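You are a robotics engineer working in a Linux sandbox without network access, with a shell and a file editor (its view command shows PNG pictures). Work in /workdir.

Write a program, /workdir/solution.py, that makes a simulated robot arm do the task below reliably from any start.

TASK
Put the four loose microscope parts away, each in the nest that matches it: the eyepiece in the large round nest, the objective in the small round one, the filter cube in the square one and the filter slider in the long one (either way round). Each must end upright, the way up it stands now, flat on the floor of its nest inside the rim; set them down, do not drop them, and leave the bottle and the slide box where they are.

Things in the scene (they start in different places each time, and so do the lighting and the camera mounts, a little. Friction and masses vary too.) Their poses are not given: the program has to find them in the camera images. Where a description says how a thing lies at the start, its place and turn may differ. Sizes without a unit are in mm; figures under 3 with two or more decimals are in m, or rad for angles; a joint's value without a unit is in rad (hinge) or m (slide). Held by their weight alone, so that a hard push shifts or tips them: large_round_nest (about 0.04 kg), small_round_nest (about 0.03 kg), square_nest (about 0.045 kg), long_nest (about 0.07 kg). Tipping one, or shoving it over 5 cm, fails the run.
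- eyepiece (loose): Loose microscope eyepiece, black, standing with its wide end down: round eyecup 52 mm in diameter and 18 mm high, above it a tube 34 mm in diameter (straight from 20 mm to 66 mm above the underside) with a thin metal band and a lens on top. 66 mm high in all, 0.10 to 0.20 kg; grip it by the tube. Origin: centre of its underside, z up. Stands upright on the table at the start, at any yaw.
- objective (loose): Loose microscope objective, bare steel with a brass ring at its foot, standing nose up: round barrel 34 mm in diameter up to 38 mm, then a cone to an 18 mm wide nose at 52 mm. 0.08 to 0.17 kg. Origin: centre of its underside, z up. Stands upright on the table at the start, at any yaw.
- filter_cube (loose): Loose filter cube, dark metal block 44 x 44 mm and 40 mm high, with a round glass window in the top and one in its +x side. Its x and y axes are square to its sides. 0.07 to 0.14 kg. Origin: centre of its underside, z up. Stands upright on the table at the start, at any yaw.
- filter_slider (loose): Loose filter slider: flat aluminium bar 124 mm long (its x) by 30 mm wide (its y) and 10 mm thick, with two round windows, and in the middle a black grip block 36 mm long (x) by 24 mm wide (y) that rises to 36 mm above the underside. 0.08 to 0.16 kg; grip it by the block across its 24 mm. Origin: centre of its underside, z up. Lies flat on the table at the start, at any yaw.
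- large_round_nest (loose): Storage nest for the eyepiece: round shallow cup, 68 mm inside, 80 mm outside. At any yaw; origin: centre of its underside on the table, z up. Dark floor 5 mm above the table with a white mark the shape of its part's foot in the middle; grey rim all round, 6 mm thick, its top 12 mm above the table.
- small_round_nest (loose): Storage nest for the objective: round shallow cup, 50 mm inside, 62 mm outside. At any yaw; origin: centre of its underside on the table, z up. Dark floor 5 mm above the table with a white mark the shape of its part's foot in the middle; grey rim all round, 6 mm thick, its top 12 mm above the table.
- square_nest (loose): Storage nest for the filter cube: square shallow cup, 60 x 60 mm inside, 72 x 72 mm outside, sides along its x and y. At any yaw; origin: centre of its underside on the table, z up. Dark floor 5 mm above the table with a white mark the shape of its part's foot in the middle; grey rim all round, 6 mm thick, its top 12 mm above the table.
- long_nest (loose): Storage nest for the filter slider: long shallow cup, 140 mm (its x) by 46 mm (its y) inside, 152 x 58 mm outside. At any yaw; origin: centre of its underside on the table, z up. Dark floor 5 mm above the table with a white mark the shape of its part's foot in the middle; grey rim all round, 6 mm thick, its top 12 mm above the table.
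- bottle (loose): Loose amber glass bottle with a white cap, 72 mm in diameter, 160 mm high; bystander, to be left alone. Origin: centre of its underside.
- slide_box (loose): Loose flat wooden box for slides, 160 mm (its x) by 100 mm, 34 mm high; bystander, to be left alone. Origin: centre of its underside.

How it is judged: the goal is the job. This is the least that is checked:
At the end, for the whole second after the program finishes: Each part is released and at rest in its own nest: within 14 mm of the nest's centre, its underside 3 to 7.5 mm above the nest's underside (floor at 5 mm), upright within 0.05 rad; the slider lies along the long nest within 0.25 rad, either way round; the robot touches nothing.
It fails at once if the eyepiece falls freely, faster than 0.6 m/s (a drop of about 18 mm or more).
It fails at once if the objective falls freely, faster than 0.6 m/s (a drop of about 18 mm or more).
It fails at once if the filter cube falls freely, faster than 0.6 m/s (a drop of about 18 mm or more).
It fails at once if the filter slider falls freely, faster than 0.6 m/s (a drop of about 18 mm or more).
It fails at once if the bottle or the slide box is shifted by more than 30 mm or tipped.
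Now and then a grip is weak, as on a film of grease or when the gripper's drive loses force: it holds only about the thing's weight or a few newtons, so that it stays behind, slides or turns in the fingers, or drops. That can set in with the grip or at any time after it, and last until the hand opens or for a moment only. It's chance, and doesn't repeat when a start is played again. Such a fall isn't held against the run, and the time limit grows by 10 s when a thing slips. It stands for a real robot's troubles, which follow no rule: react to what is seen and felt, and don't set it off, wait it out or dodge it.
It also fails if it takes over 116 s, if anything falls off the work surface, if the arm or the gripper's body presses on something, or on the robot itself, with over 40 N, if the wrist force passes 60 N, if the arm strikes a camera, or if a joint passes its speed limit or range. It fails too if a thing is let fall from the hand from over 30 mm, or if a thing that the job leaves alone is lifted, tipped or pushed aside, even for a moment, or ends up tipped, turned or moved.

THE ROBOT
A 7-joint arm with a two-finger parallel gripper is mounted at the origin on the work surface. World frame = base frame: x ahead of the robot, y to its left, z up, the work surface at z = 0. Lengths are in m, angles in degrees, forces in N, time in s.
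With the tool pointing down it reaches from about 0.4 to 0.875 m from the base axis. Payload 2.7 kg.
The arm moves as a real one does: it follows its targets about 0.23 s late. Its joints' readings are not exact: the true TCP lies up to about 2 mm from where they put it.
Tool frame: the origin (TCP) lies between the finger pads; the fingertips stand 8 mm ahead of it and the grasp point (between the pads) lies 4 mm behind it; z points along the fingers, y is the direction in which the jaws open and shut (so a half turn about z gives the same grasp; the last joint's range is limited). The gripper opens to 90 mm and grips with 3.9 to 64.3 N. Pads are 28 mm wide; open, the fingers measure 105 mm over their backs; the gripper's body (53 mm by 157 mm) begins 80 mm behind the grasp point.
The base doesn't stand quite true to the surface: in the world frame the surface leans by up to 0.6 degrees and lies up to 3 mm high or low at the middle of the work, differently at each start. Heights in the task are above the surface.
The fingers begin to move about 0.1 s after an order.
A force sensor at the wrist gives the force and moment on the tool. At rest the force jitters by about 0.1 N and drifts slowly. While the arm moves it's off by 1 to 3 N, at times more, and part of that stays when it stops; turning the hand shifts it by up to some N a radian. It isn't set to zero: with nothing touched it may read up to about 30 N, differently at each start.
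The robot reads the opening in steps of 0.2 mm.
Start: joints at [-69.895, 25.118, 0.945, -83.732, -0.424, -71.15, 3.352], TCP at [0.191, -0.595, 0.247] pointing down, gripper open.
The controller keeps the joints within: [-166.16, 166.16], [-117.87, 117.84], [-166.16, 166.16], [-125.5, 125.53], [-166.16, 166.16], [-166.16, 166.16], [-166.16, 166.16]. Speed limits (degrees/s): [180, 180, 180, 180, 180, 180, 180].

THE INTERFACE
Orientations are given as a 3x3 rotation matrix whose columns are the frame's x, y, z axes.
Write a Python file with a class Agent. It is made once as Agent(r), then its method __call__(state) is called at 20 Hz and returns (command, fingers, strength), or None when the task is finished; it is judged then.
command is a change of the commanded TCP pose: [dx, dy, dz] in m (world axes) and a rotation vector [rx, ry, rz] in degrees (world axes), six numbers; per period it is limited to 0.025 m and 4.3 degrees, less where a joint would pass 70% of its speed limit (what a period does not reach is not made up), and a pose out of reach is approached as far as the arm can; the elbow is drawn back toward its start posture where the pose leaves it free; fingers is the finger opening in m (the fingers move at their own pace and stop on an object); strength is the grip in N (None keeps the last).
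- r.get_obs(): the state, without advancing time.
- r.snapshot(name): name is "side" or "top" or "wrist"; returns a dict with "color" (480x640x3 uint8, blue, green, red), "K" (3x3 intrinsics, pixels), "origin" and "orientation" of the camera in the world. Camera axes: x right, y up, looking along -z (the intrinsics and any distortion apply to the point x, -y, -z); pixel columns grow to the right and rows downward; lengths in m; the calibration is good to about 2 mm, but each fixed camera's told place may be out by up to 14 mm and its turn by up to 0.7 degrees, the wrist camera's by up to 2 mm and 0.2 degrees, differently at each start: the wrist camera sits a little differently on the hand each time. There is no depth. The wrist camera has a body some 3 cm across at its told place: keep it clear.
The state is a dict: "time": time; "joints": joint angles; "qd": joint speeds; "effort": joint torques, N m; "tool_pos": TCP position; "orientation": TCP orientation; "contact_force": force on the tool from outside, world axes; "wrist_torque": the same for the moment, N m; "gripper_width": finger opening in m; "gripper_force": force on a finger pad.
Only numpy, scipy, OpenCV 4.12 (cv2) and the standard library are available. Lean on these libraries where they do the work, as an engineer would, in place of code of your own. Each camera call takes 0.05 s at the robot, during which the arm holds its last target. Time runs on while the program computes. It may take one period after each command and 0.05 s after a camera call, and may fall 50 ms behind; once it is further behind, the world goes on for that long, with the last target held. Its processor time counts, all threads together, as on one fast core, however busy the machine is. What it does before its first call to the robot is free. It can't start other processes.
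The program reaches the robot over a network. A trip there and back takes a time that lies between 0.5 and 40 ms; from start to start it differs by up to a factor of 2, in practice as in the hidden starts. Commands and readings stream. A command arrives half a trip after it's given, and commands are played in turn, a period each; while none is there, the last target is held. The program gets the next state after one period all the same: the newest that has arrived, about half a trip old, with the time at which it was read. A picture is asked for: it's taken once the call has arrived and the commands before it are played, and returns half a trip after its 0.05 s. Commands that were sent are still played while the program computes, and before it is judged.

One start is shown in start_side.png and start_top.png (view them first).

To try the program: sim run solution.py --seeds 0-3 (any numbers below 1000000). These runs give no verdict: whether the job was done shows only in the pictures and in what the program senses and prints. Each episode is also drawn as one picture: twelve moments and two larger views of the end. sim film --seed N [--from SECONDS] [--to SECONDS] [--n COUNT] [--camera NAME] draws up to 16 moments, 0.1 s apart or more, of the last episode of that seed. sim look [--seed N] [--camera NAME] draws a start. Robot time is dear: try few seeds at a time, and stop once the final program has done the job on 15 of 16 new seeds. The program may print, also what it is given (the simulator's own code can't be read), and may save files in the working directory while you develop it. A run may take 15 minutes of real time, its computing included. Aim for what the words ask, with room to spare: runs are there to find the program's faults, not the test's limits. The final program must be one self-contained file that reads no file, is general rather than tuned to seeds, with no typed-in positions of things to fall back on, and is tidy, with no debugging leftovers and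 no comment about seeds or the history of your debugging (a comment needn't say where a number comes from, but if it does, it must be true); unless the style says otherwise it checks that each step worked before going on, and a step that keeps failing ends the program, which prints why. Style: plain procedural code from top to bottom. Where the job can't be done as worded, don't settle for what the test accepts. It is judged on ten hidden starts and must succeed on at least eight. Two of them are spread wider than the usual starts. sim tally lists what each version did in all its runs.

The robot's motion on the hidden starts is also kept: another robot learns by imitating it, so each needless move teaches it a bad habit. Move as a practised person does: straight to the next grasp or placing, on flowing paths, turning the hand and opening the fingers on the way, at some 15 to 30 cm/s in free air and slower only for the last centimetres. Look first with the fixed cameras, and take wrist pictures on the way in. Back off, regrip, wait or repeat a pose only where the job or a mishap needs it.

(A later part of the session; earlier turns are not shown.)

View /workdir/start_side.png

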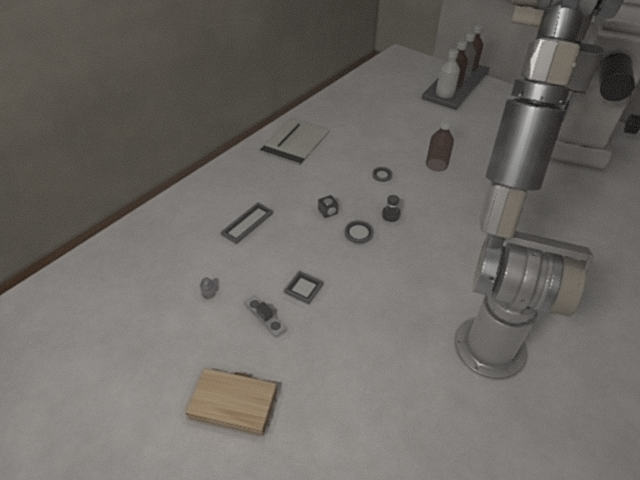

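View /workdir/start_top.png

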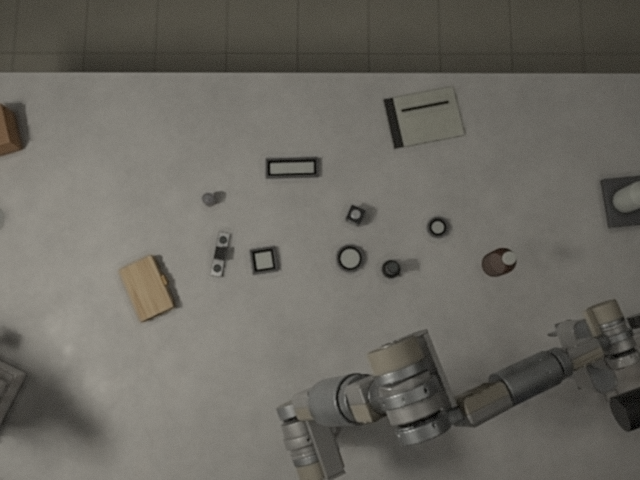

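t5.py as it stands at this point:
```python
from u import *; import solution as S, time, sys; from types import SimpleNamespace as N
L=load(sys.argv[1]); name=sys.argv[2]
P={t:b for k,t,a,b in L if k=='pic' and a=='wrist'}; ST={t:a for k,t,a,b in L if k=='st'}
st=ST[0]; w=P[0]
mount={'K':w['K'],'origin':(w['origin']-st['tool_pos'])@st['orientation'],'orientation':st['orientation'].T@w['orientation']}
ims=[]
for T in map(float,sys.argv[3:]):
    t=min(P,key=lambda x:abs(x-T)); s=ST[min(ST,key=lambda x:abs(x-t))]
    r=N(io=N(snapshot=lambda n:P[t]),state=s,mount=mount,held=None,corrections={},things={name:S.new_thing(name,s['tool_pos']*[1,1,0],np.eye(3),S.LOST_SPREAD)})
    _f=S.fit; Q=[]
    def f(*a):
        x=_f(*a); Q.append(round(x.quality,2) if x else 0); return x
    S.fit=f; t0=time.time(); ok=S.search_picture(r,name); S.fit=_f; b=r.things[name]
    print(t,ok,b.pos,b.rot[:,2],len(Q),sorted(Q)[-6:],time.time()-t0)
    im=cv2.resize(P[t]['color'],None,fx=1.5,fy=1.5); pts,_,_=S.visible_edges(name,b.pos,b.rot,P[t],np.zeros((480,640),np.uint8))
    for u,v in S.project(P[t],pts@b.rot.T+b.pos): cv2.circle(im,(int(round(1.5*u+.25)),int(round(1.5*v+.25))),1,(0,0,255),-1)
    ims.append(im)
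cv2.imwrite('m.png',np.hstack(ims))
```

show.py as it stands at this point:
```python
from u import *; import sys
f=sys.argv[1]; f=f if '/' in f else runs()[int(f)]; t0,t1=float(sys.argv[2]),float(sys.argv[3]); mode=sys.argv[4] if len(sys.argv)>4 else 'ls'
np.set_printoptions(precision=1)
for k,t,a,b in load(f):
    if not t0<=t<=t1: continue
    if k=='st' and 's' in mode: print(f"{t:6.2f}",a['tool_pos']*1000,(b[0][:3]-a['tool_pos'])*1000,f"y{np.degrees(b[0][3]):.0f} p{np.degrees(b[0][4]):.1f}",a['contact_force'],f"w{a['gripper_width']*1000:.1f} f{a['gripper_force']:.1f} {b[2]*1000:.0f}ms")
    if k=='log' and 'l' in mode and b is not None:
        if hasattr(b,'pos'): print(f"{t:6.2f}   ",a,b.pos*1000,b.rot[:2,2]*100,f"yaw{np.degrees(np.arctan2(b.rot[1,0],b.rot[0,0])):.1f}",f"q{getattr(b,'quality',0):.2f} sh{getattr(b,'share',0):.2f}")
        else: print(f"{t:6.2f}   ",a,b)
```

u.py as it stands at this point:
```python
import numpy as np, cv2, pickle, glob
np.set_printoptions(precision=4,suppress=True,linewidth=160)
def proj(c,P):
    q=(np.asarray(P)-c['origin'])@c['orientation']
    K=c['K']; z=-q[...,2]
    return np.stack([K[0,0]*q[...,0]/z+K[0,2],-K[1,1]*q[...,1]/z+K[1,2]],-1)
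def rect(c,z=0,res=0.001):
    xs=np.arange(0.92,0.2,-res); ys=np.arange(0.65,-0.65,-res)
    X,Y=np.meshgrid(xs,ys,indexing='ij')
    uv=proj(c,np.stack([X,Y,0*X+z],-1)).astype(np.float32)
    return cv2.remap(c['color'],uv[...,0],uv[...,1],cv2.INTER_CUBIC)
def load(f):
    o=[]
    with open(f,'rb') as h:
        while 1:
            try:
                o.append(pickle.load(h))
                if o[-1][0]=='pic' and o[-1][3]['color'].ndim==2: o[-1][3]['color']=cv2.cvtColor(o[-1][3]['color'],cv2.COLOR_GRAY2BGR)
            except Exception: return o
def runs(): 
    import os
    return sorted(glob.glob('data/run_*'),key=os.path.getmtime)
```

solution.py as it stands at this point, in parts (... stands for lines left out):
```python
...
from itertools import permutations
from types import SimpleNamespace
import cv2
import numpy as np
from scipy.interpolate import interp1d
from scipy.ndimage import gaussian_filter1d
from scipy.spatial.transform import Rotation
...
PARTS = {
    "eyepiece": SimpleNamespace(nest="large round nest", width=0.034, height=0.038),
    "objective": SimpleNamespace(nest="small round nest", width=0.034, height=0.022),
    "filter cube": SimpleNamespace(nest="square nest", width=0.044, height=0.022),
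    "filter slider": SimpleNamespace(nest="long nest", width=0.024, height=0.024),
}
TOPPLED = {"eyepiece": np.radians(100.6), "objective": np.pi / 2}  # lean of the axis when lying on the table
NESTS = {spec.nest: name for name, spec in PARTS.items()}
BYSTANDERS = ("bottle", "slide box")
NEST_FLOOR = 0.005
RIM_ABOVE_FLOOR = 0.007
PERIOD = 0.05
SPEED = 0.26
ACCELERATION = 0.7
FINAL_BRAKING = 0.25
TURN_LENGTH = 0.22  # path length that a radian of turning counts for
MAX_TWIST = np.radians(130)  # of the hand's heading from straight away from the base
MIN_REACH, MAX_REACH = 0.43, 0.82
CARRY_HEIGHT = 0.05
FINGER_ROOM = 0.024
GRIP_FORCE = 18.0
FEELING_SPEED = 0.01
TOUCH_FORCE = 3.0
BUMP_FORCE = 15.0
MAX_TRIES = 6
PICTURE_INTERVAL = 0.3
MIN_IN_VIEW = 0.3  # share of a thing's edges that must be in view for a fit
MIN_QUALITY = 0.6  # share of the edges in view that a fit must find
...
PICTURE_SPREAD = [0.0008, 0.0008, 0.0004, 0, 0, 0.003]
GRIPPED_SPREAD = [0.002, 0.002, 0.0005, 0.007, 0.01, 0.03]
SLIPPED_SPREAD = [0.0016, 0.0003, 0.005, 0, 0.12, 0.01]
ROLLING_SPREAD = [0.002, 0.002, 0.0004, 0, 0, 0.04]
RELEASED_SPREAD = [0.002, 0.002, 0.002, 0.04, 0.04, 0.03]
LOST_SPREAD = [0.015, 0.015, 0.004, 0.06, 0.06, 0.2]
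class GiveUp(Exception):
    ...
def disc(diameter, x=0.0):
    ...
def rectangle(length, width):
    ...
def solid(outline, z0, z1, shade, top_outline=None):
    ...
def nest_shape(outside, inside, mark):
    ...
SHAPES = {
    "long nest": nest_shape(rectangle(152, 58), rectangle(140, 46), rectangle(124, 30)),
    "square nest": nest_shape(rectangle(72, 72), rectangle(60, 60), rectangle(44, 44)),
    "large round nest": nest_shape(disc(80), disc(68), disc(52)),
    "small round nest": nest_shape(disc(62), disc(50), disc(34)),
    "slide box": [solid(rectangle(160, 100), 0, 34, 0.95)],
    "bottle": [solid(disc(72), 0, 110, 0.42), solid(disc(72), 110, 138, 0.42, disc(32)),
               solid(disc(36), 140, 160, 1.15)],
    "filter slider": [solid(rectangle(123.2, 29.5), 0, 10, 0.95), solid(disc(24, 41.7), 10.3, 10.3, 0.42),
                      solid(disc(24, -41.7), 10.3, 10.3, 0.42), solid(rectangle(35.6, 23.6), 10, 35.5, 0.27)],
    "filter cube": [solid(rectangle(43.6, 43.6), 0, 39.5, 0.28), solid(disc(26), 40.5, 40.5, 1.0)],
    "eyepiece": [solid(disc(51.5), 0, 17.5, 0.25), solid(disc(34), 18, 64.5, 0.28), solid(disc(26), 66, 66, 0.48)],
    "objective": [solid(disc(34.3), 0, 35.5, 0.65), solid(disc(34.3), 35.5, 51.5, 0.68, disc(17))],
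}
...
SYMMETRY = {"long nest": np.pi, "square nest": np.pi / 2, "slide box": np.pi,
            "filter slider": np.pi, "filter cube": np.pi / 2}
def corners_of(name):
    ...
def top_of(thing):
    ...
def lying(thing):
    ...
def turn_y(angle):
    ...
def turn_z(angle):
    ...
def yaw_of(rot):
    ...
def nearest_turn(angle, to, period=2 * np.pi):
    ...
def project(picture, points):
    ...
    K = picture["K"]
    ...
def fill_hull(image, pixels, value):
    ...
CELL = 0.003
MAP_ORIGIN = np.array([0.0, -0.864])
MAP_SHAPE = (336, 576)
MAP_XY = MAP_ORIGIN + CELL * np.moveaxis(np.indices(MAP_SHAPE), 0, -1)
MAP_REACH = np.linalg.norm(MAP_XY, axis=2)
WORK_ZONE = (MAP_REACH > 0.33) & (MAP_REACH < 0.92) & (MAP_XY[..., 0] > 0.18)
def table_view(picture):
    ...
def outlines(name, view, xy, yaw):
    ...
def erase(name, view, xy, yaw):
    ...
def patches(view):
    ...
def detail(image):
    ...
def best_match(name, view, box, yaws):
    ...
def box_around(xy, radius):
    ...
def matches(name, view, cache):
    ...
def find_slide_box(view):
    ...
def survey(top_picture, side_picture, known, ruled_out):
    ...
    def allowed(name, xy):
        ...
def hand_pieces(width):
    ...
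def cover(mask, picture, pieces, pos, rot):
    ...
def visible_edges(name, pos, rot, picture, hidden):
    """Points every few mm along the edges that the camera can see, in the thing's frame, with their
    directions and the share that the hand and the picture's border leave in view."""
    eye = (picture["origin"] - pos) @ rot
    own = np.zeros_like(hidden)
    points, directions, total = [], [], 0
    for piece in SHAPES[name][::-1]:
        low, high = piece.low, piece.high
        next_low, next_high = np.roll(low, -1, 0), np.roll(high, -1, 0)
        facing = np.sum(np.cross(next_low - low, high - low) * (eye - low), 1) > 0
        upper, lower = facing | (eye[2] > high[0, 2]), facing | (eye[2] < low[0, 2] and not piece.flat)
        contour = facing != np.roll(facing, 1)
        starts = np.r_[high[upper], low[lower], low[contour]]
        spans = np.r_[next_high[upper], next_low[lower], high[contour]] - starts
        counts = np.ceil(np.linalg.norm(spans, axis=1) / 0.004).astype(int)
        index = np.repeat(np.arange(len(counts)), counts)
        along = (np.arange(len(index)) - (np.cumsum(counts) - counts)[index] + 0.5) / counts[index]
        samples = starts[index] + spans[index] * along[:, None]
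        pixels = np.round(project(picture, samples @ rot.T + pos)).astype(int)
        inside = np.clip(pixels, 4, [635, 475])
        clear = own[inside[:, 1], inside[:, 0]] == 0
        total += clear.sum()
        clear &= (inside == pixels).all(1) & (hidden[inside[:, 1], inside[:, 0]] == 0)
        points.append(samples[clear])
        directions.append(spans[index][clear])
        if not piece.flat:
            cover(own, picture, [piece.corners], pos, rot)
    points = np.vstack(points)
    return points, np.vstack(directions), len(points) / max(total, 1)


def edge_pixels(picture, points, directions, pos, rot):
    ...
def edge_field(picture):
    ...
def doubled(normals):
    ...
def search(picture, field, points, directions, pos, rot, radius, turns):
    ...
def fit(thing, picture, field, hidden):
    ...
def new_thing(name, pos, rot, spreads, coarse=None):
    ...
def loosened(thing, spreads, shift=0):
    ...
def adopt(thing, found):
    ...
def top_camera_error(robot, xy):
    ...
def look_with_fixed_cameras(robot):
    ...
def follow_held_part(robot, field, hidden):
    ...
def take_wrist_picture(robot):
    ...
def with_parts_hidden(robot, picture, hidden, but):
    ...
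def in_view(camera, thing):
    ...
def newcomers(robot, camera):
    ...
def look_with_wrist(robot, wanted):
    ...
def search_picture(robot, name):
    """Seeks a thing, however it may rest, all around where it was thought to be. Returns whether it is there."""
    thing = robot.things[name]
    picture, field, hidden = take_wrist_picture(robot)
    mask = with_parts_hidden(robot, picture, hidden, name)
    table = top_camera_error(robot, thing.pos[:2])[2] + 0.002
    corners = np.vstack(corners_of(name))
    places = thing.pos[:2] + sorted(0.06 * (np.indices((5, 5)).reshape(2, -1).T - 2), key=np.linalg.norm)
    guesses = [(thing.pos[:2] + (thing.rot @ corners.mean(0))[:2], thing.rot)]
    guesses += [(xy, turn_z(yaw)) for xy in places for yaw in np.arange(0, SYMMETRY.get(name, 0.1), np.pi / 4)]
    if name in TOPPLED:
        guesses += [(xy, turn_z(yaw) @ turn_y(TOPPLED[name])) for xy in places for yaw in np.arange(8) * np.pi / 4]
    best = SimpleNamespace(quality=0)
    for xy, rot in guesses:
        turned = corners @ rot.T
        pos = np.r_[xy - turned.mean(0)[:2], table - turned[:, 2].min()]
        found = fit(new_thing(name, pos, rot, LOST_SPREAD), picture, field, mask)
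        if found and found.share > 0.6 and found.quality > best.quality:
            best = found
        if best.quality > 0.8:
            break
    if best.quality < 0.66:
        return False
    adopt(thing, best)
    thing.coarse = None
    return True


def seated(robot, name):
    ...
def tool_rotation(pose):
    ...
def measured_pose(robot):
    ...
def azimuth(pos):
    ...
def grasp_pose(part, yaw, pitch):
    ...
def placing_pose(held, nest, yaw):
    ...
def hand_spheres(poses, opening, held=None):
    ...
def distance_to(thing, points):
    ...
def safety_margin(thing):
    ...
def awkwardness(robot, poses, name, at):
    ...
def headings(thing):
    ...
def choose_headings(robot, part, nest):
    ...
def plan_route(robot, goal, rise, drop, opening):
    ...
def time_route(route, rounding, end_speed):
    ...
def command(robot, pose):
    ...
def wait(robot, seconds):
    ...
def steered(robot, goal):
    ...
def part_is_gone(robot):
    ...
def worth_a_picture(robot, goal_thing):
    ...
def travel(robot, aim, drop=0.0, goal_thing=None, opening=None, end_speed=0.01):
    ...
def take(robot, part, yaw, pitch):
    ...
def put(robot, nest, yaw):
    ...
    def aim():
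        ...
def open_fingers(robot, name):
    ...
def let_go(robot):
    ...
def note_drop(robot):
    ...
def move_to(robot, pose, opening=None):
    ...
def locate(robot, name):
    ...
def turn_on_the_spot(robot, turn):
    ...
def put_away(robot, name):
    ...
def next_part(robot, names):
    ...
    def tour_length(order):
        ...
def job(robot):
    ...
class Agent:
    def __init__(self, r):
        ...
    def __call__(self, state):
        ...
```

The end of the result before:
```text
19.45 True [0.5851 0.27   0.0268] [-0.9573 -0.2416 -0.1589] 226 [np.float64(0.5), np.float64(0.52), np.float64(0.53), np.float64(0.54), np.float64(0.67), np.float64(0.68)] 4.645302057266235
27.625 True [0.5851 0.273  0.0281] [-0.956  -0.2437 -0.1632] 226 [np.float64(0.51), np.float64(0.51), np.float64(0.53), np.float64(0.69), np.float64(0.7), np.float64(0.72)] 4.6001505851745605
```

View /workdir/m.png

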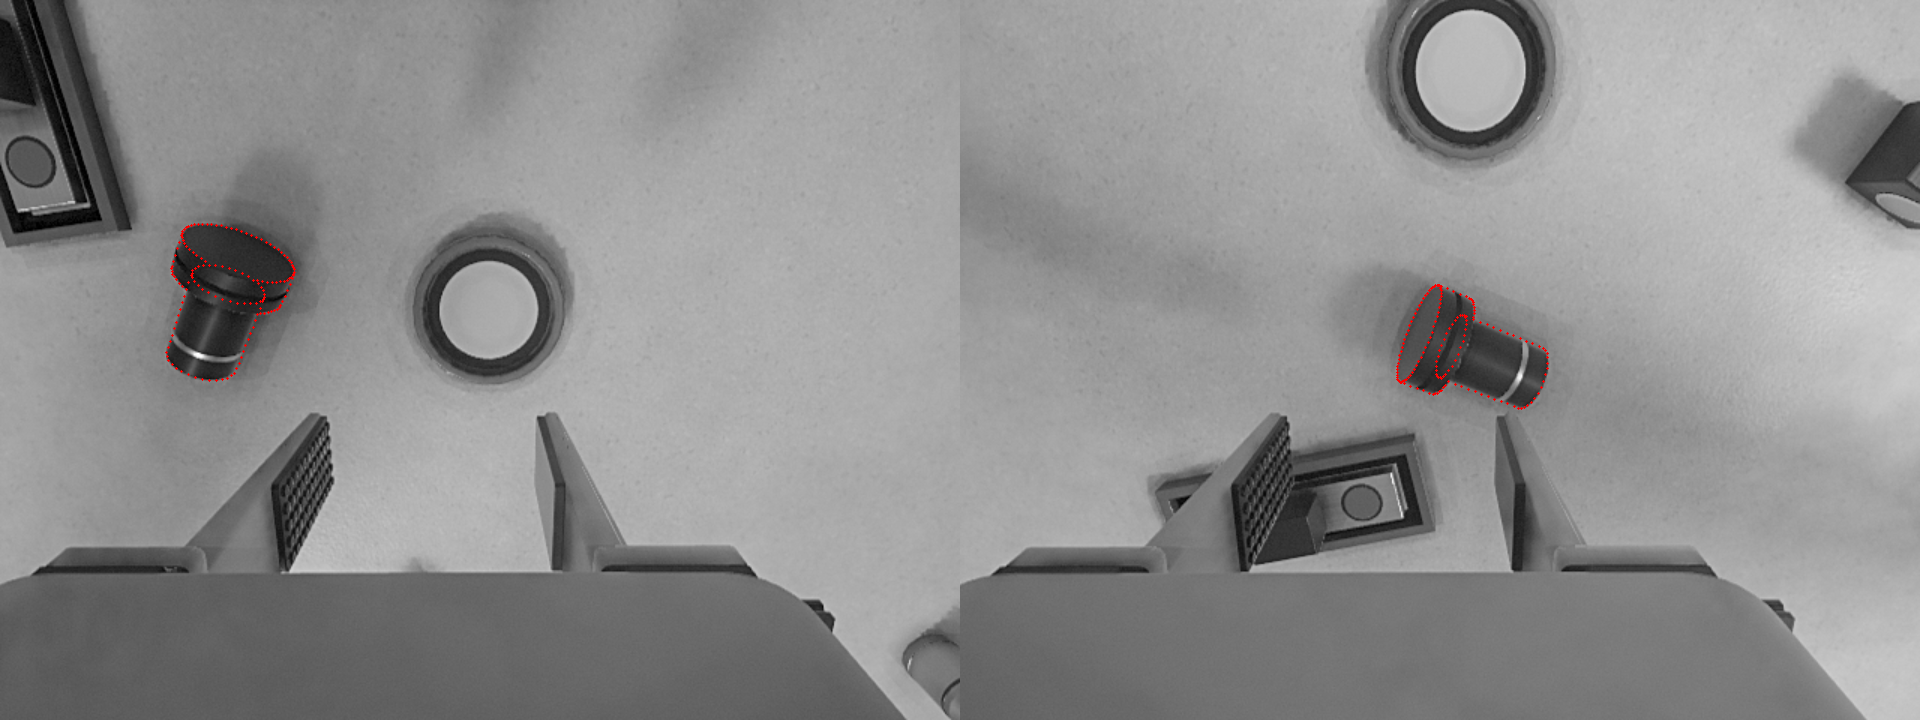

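```bash
cd /workdir; cat > ed.py <<'E'
s=open('solution.py').read()
def R(a,b):
    global s
    assert s.count(a)==1,(s.count(a),a)
    s=s.replace(a,b)
def B(a,b,new):
    global s
    i=s.index(a); j=s.index(b,i); s=s[:i]+new+s[j:]
def W(): open('solution.py','w').write(s)
E
python3 - <<'E'
exec(open('ed.py').read())
R('''    for piece in SHAPES[name][::-1]:
''','''    pieces = SHAPES[name]
    for piece in pieces[::-1] if eye[2] > pieces[0].high[0, 2] else pieces:
''')
B("    places = thing.pos[:2] + sorted","    best = SimpleNamespace(quality=0)",'''    rests = [turn_z(yaw) for yaw in np.arange(0, SYMMETRY.get(name, 0.1), np.pi / 4)]
    if name in TOPPLED:
        rests += [turn_z(yaw) @ turn_y(TOPPLED[name]) for yaw in np.arange(8) * np.pi / 4]
    edges = cv2.blur(np.float32((np.linalg.norm(field, axis=2) > 0.5) & (mask == 0)), (81, 81))
    guesses = [(thing.pos[:2] + (thing.rot @ corners.mean(0))[:2], thing.rot)]
    for xy in thing.pos[:2] + sorted(0.06 * (np.indices((5, 5)).reshape(2, -1).T - 2), key=np.linalg.norm):
        u, v = np.clip(project(picture, np.r_[xy, 0.02]), 0, [639, 479]).astype(int)
        if edges[v, u] > 0.01:
            guesses += [(xy, rot) for rot in rests]
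''')
R("best.quality > 0.8:\n            break","best.quality > 0.78:\n            break")
W()
E
python3 t5.py data/run_222930933_23767.pkl eyepiece 19.45 27.8
cat solution.py devtail.py > dev.py; sed -i 's/done=set();/done={"filter slider"};/' inject.py; cat dev.py inject.py > dev_drop.py; sim run dev_drop.py --seeds 4
cat solution.py > probe2.py; cat >> probe2.py <<'E'
def job(robot):
    pos, rot = robot.state["tool_pos"], robot.state["orientation"]
    robot.target = np.r_[pos, yaw_of(rot), 0]; a=-0.1
    wrist = robot.io.snapshot("wrist")
    robot.mount = {"K": wrist["K"], "origin": (wrist["origin"] - pos) @ rot,"orientation": rot.T @ wrist["orientation"]}
    P=lambda r: np.array([r*np.cos(a),r*np.sin(a),.022,a,0])
    yield from travel(robot,lambda:P(.43),drop=.2)
    for r in (.42,.41,.40,.39,.38,.43):
        for _ in range(12): yield from command(robot,P(r))
        s=robot.state; print(r,np.hypot(*s['tool_pos'][:2]).round(4),s['tool_pos'][2].round(4),s['orientation'][:,2].round(3),s['joints'].round())
E
sim run probe2.py --seeds 0
```

```text
19.45 True [0.585  0.2698 0.0267] [-0.9582 -0.2345 -0.164 ] 52 [np.float64(0.37), np.float64(0.44), np.float64(0.5), np.float64(0.5), np.float64(0.52), np.float64(0.83)] 1.1001296043395996
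27.625 True [0.5851 0.273  0.0281] [-0.956  -0.2432 -0.1642] 7 [np.float64(0.29), np.float64(0.29), np.float64(0.38), np.float64(0.42), np.float64(0.42), np.float64(0.91)] 0.14027953147888184
seed 4: stopped at 53.11 s: the force at the wrist passed 60 N (53.11 s, 3.96 s of it while the program computed)
  peaks (forces smoothed over 0.04 s; joint_speed as a share of its limit): {'wrist_N': 61.27, 'joint_speed': 0.54}
  printed:
    data/run_223177125_28149.pkl
    9.4 put filter slider err [-0.1  0.3 -2.1 -0.8 -0.1] heldz 25.4 minF 18.0
    13.3 inject eyepiece
    The eyepiece slipped out of the fingers.
    13.9 locate eyepiece
    20.7 put eyepiece err [-1.2440e+02  3.6000e+00 -2.2900e+01 -1.2000e+00 -1.7023e+03] heldz -3.4 minF 0.0
    20.9 locate eyepiece
    30.4 put eyepiece err [ 0.1  0.3 -1.7 -0.9 -1.3] heldz 28.6 minF 18.0
    35.2 inject filter cube
    The filter cube slipped out of the fingers.
    35.9 locate filter cube
    41.6 put filter cube err [-0.4  0.1 -0.9  1.8  0. ] heldz 23.7 minF 0.0
    45.1 inject objective
    The objective slipped out of the fingers.
    45.8 locate objective
    The objective was not gripped.
seed 4 drawn, picture: /workdir/pics/film_16_4.png
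1 run
seed 0: ran (9.05 s)
  peaks (forces smoothed over 0.04 s; joint_speed as a share of its limit): {'wrist_N': 2.29, 'joint_speed': 0.19}
  printed:
    0.42 0.4204 0.0231 [ 0. -0. -1.] [   2.   24.   -4. -125.    3.  -31.    1.]
    0.41 0.4104 0.0229 [ 0.  0. -1.] [   7.   24.  -10. -125.    8.  -31.   -3.]
    0.4 0.4006 0.0229 [ 0.001 -0.    -1.   ] [  12.   25.  -15. -125.   13.  -31.   -7.]
    0.39 0.3905 0.0228 [ 0.001 -0.    -1.   ] [  17.   26.  -22. -125.   18.  -31.  -12.]
    0.38 0.3806 0.0229 [ 0.  0. -1.] [  22.   28.  -28. -125.   24.  -32.  -18.]
    0.43 0.4269 0.0226 [-0.001  0.    -1.   ] [  20.   31.  -27. -119.   24.  -35.  -18.]
seed 0 drawn, picture: /workdir/pics/film_17_0.png
1 run
```

```bash
cd /workdir; python3 show.py -1 45 54 l | tail -40; python3 show.py -1 50.2 54 s; python3 - <<'E'
from u import *
L=load(runs()[-1]); A=[a for k,t,a,b in L if k=='st']
for a in A[::12]:
    if 24<a['time']<33: print(round(a['time'],1),a['joints'].round())
P=[(t,b['color']) for k,t,a,b in L if k=='pic' and a=='wrist' and t>45]; print([round(t,1) for t,_ in P])
E
sim film --seed 4 --from 45.2 --to 53.1 --n 16 --camera wrist
```

View /workdir/pics/film_16_4.png

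```text
 49.99    objective [ 535.4 -190.9    1.8] [ 0.1 -3.9] yaw-0.0 q0.45 sh0.49
 49.99    objective [ 530.8 -152.4   21. ] [ 98.5 -17.1] yaw-13.9 q0.67 sh0.63
 49.99    objective [ 574.2 -179.3   21.3] [-67.3  73.9] yaw131.8 q0.51 sh0.42
 49.99    objective [ 576.9 -166.8   21.9] [-92.8  37.2] yaw151.5 q0.76 sh0.37
 49.99    objective [ 538.4 -151.2   20. ] [ 95.1 -30.9] yaw169.4 q0.77 sh0.47
 49.99    objective [ 607.3 -201.9   21.4] [-52.5  85.1] yaw114.2 q0.24 sh0.79
 49.99    objective [ 627.9 -214.6   20. ] [-96.6  25.7] yaw-20.7 q0.49 sh1.00
 49.99    objective [ 537.9 -152.8   22.3] [ 95.8 -28.8] yaw-6.0 q0.74 sh0.51
 49.99    objective [ 561.6 -197.2    3.7] [0.1 0.7] yaw-0.2 q0.50 sh0.34
 49.99    objective [ 526.  -194.6   21.2] [99.7 -7.8] yaw170.8 q0.35 sh0.64
 49.99    objective [ 530.9 -208.9   20.8] [44.4 89.6] yaw74.3 q0.33 sh0.49
 49.99    objective [ 528.9 -207.8   21. ] [23.9 97.1] yaw70.5 q0.52 sh0.60
 49.99    objective [ 519.7 -186.7   22.1] [-91.8  39.5] yaw165.6 q0.22 sh0.99
 49.99    objective [ 574.3 -193.6   19.6] [-97.1  23.7] yaw-20.3 q0.65 sh0.63
 49.99    objective [ 510.8 -186.9   20.6] [-77.9 -62.7] yaw-147.7 q0.00 sh0.82
 49.99    objective [ 546.8 -160.5   20.7] [-23.9 -97.1] yaw-111.5 q0.46 sh0.61
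 49.99    objective [ 530.1 -182.2   20.5] [ 95.8 -28.7] yaw-9.0 q0.75 sh0.65
 49.99    objective [ 541.4 -143.9    0.4] [ 1.1 -2.9] yaw-0.7 q0.08 sh0.64
 49.99    objective [ 493.8 -140.1   18.2] [ 94.6 -32.2] yaw152.9 q0.28 sh0.57
 49.99    objective [ 522.9 -164.3   17.6] [93.  36.6] yaw-166.1 q0.31 sh0.40
 49.99    objective [ 542.1 -177.4   17.5] [24.8 96.9] yaw-111.7 q0.38 sh0.40
 49.99    objective [ 569.8 -167.3   17.8] [-85.   52.6] yaw-26.3 q0.52 sh0.30
 49.99    objective [ 577.  -152.8   18.6] [-99.1 -13.1] yaw-167.9 q0.60 sh0.55
 49.99    objective [538.2 -75.1  19.6] [   1.3 -100. ] yaw76.7 q0.03 sh0.36
 49.99    objective [ 515.1 -120.5   18. ] [ 72.5 -68.9] yaw137.7 q0.15 sh0.43
 49.99    objective [ 419.5 -295.7    5.5] [-4.  -0.2] yaw2.1 q0.36 sh1.00
 49.99    objective [ 392.4 -294.4   20.2] [99.1 13. ] yaw-171.5 q0.44 sh0.93
 49.99    objective [ 406.5 -314.3   20.9] [41.2 91.1] yaw74.9 q0.46 sh0.78
 49.99    objective [ 415.1 -315.8   21.5] [12.5 99.2] yaw-120.5 q0.39 sh0.81
 49.99    objective [ 433.7 -311.3   21.8] [-75.5  65.5] yaw140.8 q0.45 sh0.83
 49.99    objective [ 440.9 -294.4   21.5] [-98.2 -18.7] yaw17.1 q0.41 sh0.78
 49.99    objective [ 437.3 -280.8   21.5] [-86.  -51.1] yaw-150.4 q0.46 sh0.86
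 49.99    objective [ 410.7 -278.    21.9] [ -3.4 -99.9] yaw78.4 q0.44 sh0.52
 49.99    objective [ 403.  -270.9   21.2] [ 44.2 -89.7] yaw-73.7 q0.37 sh0.76
 51.37    objective [ 530.1 -182.    19.6] [ 96.5 -26.3] yaw-5.7 q0.81 sh0.63
 51.73    objective [ 530.1 -182.    19.5] [ 96.6 -26. ] yaw4.8 q0.59 sh1.00
 52.04    objective [ 526.2 -182.2   22.8] [ 96.5 -26.4] yaw-6.6 q0.30 sh1.00
 52.36    objective [ 532.6 -188.2   16.4] [ 95.1 -31. ] yaw142.9 q0.30 sh1.00
 52.67    objective [ 529.9 -181.5   19.7] [ 96.2 -27.4] yaw6.7 q0.22 sh1.00
 52.98    objective [ 530.3 -181.    18.2] [ 95.8 -28.6] yaw-2.7 q0.27 sh1.00
 51.12 [ 467.9 -285.5  130.8] [-0.5  0.3 -0.8] y-17 p0.0 [-7.4 -1.3 -2.8] w70.1 f0.0 0ms
 51.17 [ 467.9 -285.4  130.7] [-0.5  0.2 -0.7] y-17 p0.0 [-7.4 -1.3 -2.8] w70.1 f0.0 0ms
 51.22 [ 467.9 -285.5  130.7] [-0.5  0.3 -0.7] y-17 p0.0 [-7.4 -1.3 -2.9] w70.1 f0.0 0ms
 51.27 [ 467.9 -285.5  130.7] [-0.4  0.2 -0.7] y-17 p0.0 [-7.5 -1.4 -2.9] w70.1 f0.0 0ms
 51.32 [ 467.9 -285.5  130.7] [-0.5  0.2 -0.7] y-17 p0.0 [-7.5 -1.4 -2.8] w70.1 f0.0 0ms
 51.37 [ 467.9 -285.5  130.7] [ 0.1  0.9 -0.8] y-17 p0.3 [-7.4 -1.3 -2.8] w70.1 f0.0 39ms
 51.48 [ 468.  -285.4  130.7] [ 1.4  2.2 -1. ] y-17 p0.9 [-7.4 -1.  -2.8] w70.1 f0.0 0ms
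 51.53 [ 467.8 -285.7  130.8] [ 3.5  4.7 -1.3] y-17 p1.9 [-7.4 -1.3 -2.8] w70.1 f0.0 0ms
 51.58 [ 467.7 -285.8  130.8] [ 6.3  7.6 -1.8] y-17 p3.3 [-7.  -1.8 -2.6] w68.1 f0.0 0ms
 51.63 [ 466.4 -285.1  130.8] [11.  10.7 -2.4] y-17 p5.1 [-7.7 -1.5 -3.3] w63.4 f0.0 0ms
 51.68 [ 465.5 -284.3  131.1] [18.3 16.9 -4.1] y-17 p8.3 [-8.4 -0.7 -2.8] w59.9 f0.0 0ms
 51.73 [ 466.2 -283.7  131.5] [25.4 24.7 -6.6] y-16 p12.3 [-8.2 -2.1 -2.2] w58.6 f0.0 14ms
 51.84 [ 471.3 -279.3  131.3] [25.6 26.  -8.3] y-16 p14.9 [-8.  -1.6 -1.3] w58.1 f0.0 0ms
 51.89 [ 474.8 -276.4  130.6] [27.3 28.8 -9.8] y-16 p17.6 [-7.7 -1.7 -1.5] w58.1 f0.0 0ms
 51.94 [ 477.8 -272.7  129.9] [ 29.6  30.8 -11.5] y-16 p20.3 [-9.4 -0.1 -1.9] w57.9 f0.0 0ms
 51.99 [ 481.7 -268.5  128.9] [ 33.5  35.  -14.7] y-16 p24.2 [-7.2 -1.  -2.1] w57.9 f0.0 0ms
 52.04 [ 486.5 -263.8  127.5] [ 36.3  38.7 -18.1] y-16 p28.1 [-6.3  0.7 -2. ] w57.9 f0.0 13ms
 52.16 [ 499.3 -251.4  122.8] [ 28.6  31.7 -16.8] y-16 p30.7 [-5.7 -1.  -3.8] w57.9 f0.0 0ms
 52.21 [ 504.7 -246.4  120.3] [ 28.   31.8 -17.8] y-16 p33.1 [-5.4 -1.6 -4. ] w57.9 f0.0 1ms
 52.26 [ 508.6 -241.4  118.3] [ 28.5  31.8 -19.3] y-16 p35.4 [-7.9 -2.3 -2.7] w57.9 f0.0 0ms
 52.31 [ 513.1 -236.4  115.9] [ 30.3  33.5 -22.6] y-15 p38.5 [-7.8 -1.1 -2.3] w57.9 f0.0 0ms
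 52.36 [ 518.1 -231.4  113.2] [ 30.6  34.3 -26.4] y-15 p41.3 [-7.5 -2.2 -3. ] w57.9 f0.0 15ms
 52.47 [ 529.2 -220.1  105.9] [ 22.2  26.  -24.3] y-15 p42.6 [-8.1 -0.9 -3.1] w57.9 f0.0 0ms
 52.52 [ 533.9 -215.4  102.1] [ 19.4  23.3 -26.1] y-15 p43.6 [-7.7 -1.5 -2.9] w57.9 f0.0 0ms
 52.57 [ 537.6 -211.1   98.7] [ 17.1  20.4 -29.5] y-15 p44.3 [-8.4 -1.4 -3.4] w57.9 f0.0 0ms
 52.62 [ 541.3 -207.2   94.9] [ 14.3  17.6 -36.2] y-15 p44.8 [-6.9 -2.3 -3.4] w57.9 f0.0 0ms
 52.67 [ 544.8 -203.7   90.4] [ 11.2  14.4 -41.1] y-15 p44.9 [-6.5 -1.8 -4.2] w57.9 f0.0 15ms
 52.78 [ 550.7 -197.5   77. ] [  5.3   8.3 -33.2] y-15 p45.0 [-6.5 -1.7 -4.5] w57.9 f0.0 0ms
 52.83 [ 552.1 -195.8   71.3] [  4.    6.6 -32.3] y-15 p45.0 [-6.3 -1.2 -3.3] w57.9 f0.0 0ms
 52.88 [ 553.  -194.6   66. ] [  3.1   5.5 -31.2] y-15 p45.0 [-6.3 -0.8 -3.5] w57.9 f0.0 1ms
 52.93 [ 553.5 -193.7   60.9] [  2.6   4.6 -31.2] y-15 p45.0 [-2.9 -3.2 11.4] w57.9 f9.6 0ms
 52.98 [ 553.1 -193.4   60.1] [ 0.8  1.1 -7.8] y-15 p44.8 [-0.6 -3.8 32.7] w57.9 f18.3 12ms
 53.09 [ 553.5 -193.5   59.4] [0.4 1.2 0.5] y-15 p44.8 [-2.  -3.3 63. ] w57.9 f33.0 0ms
24.6 [ 16.  41.  15. -85. -15. -89.  -5.]
25.3 [ 29.  42.  13. -95. -38. -85. -24.]
26.1 [  38.   46.    6. -103.  -47.  -73.  -25.]
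26.8 [  41.   48.    2. -102.  -45.  -71.  -26.]
27.5 [  39.   39.    0. -102.  -39.  -67.  -37.]
28.2 [   7.   30.   13. -100.   -6.  -51.  -78.]
29.0 [ -22.   43.   29.  -89.   27.  -62. -114.]
29.7 [ -23.   49.   30.  -87.   29.  -62. -118.]
30.3 [ -22.   49.   28.  -87.   30.  -62. -119.]
30.9 [ -21.   49.   27.  -87.   31.  -63. -120.]
31.6 [ -19.   33.   21.  -99.   38.  -53. -111.]
32.2 [  -0.   19.    5. -115.   31.  -34.  -74.]
32.8 [  25.   19.  -15. -118.   12.  -37.  -18.]
[45.3, 45.6, 46.9, 47.5, 49.2, 50.0, 51.4, 51.7, 52.0, 52.4, 52.7, 53.0]
picture: /workdir/pics/part_1_4.png
```

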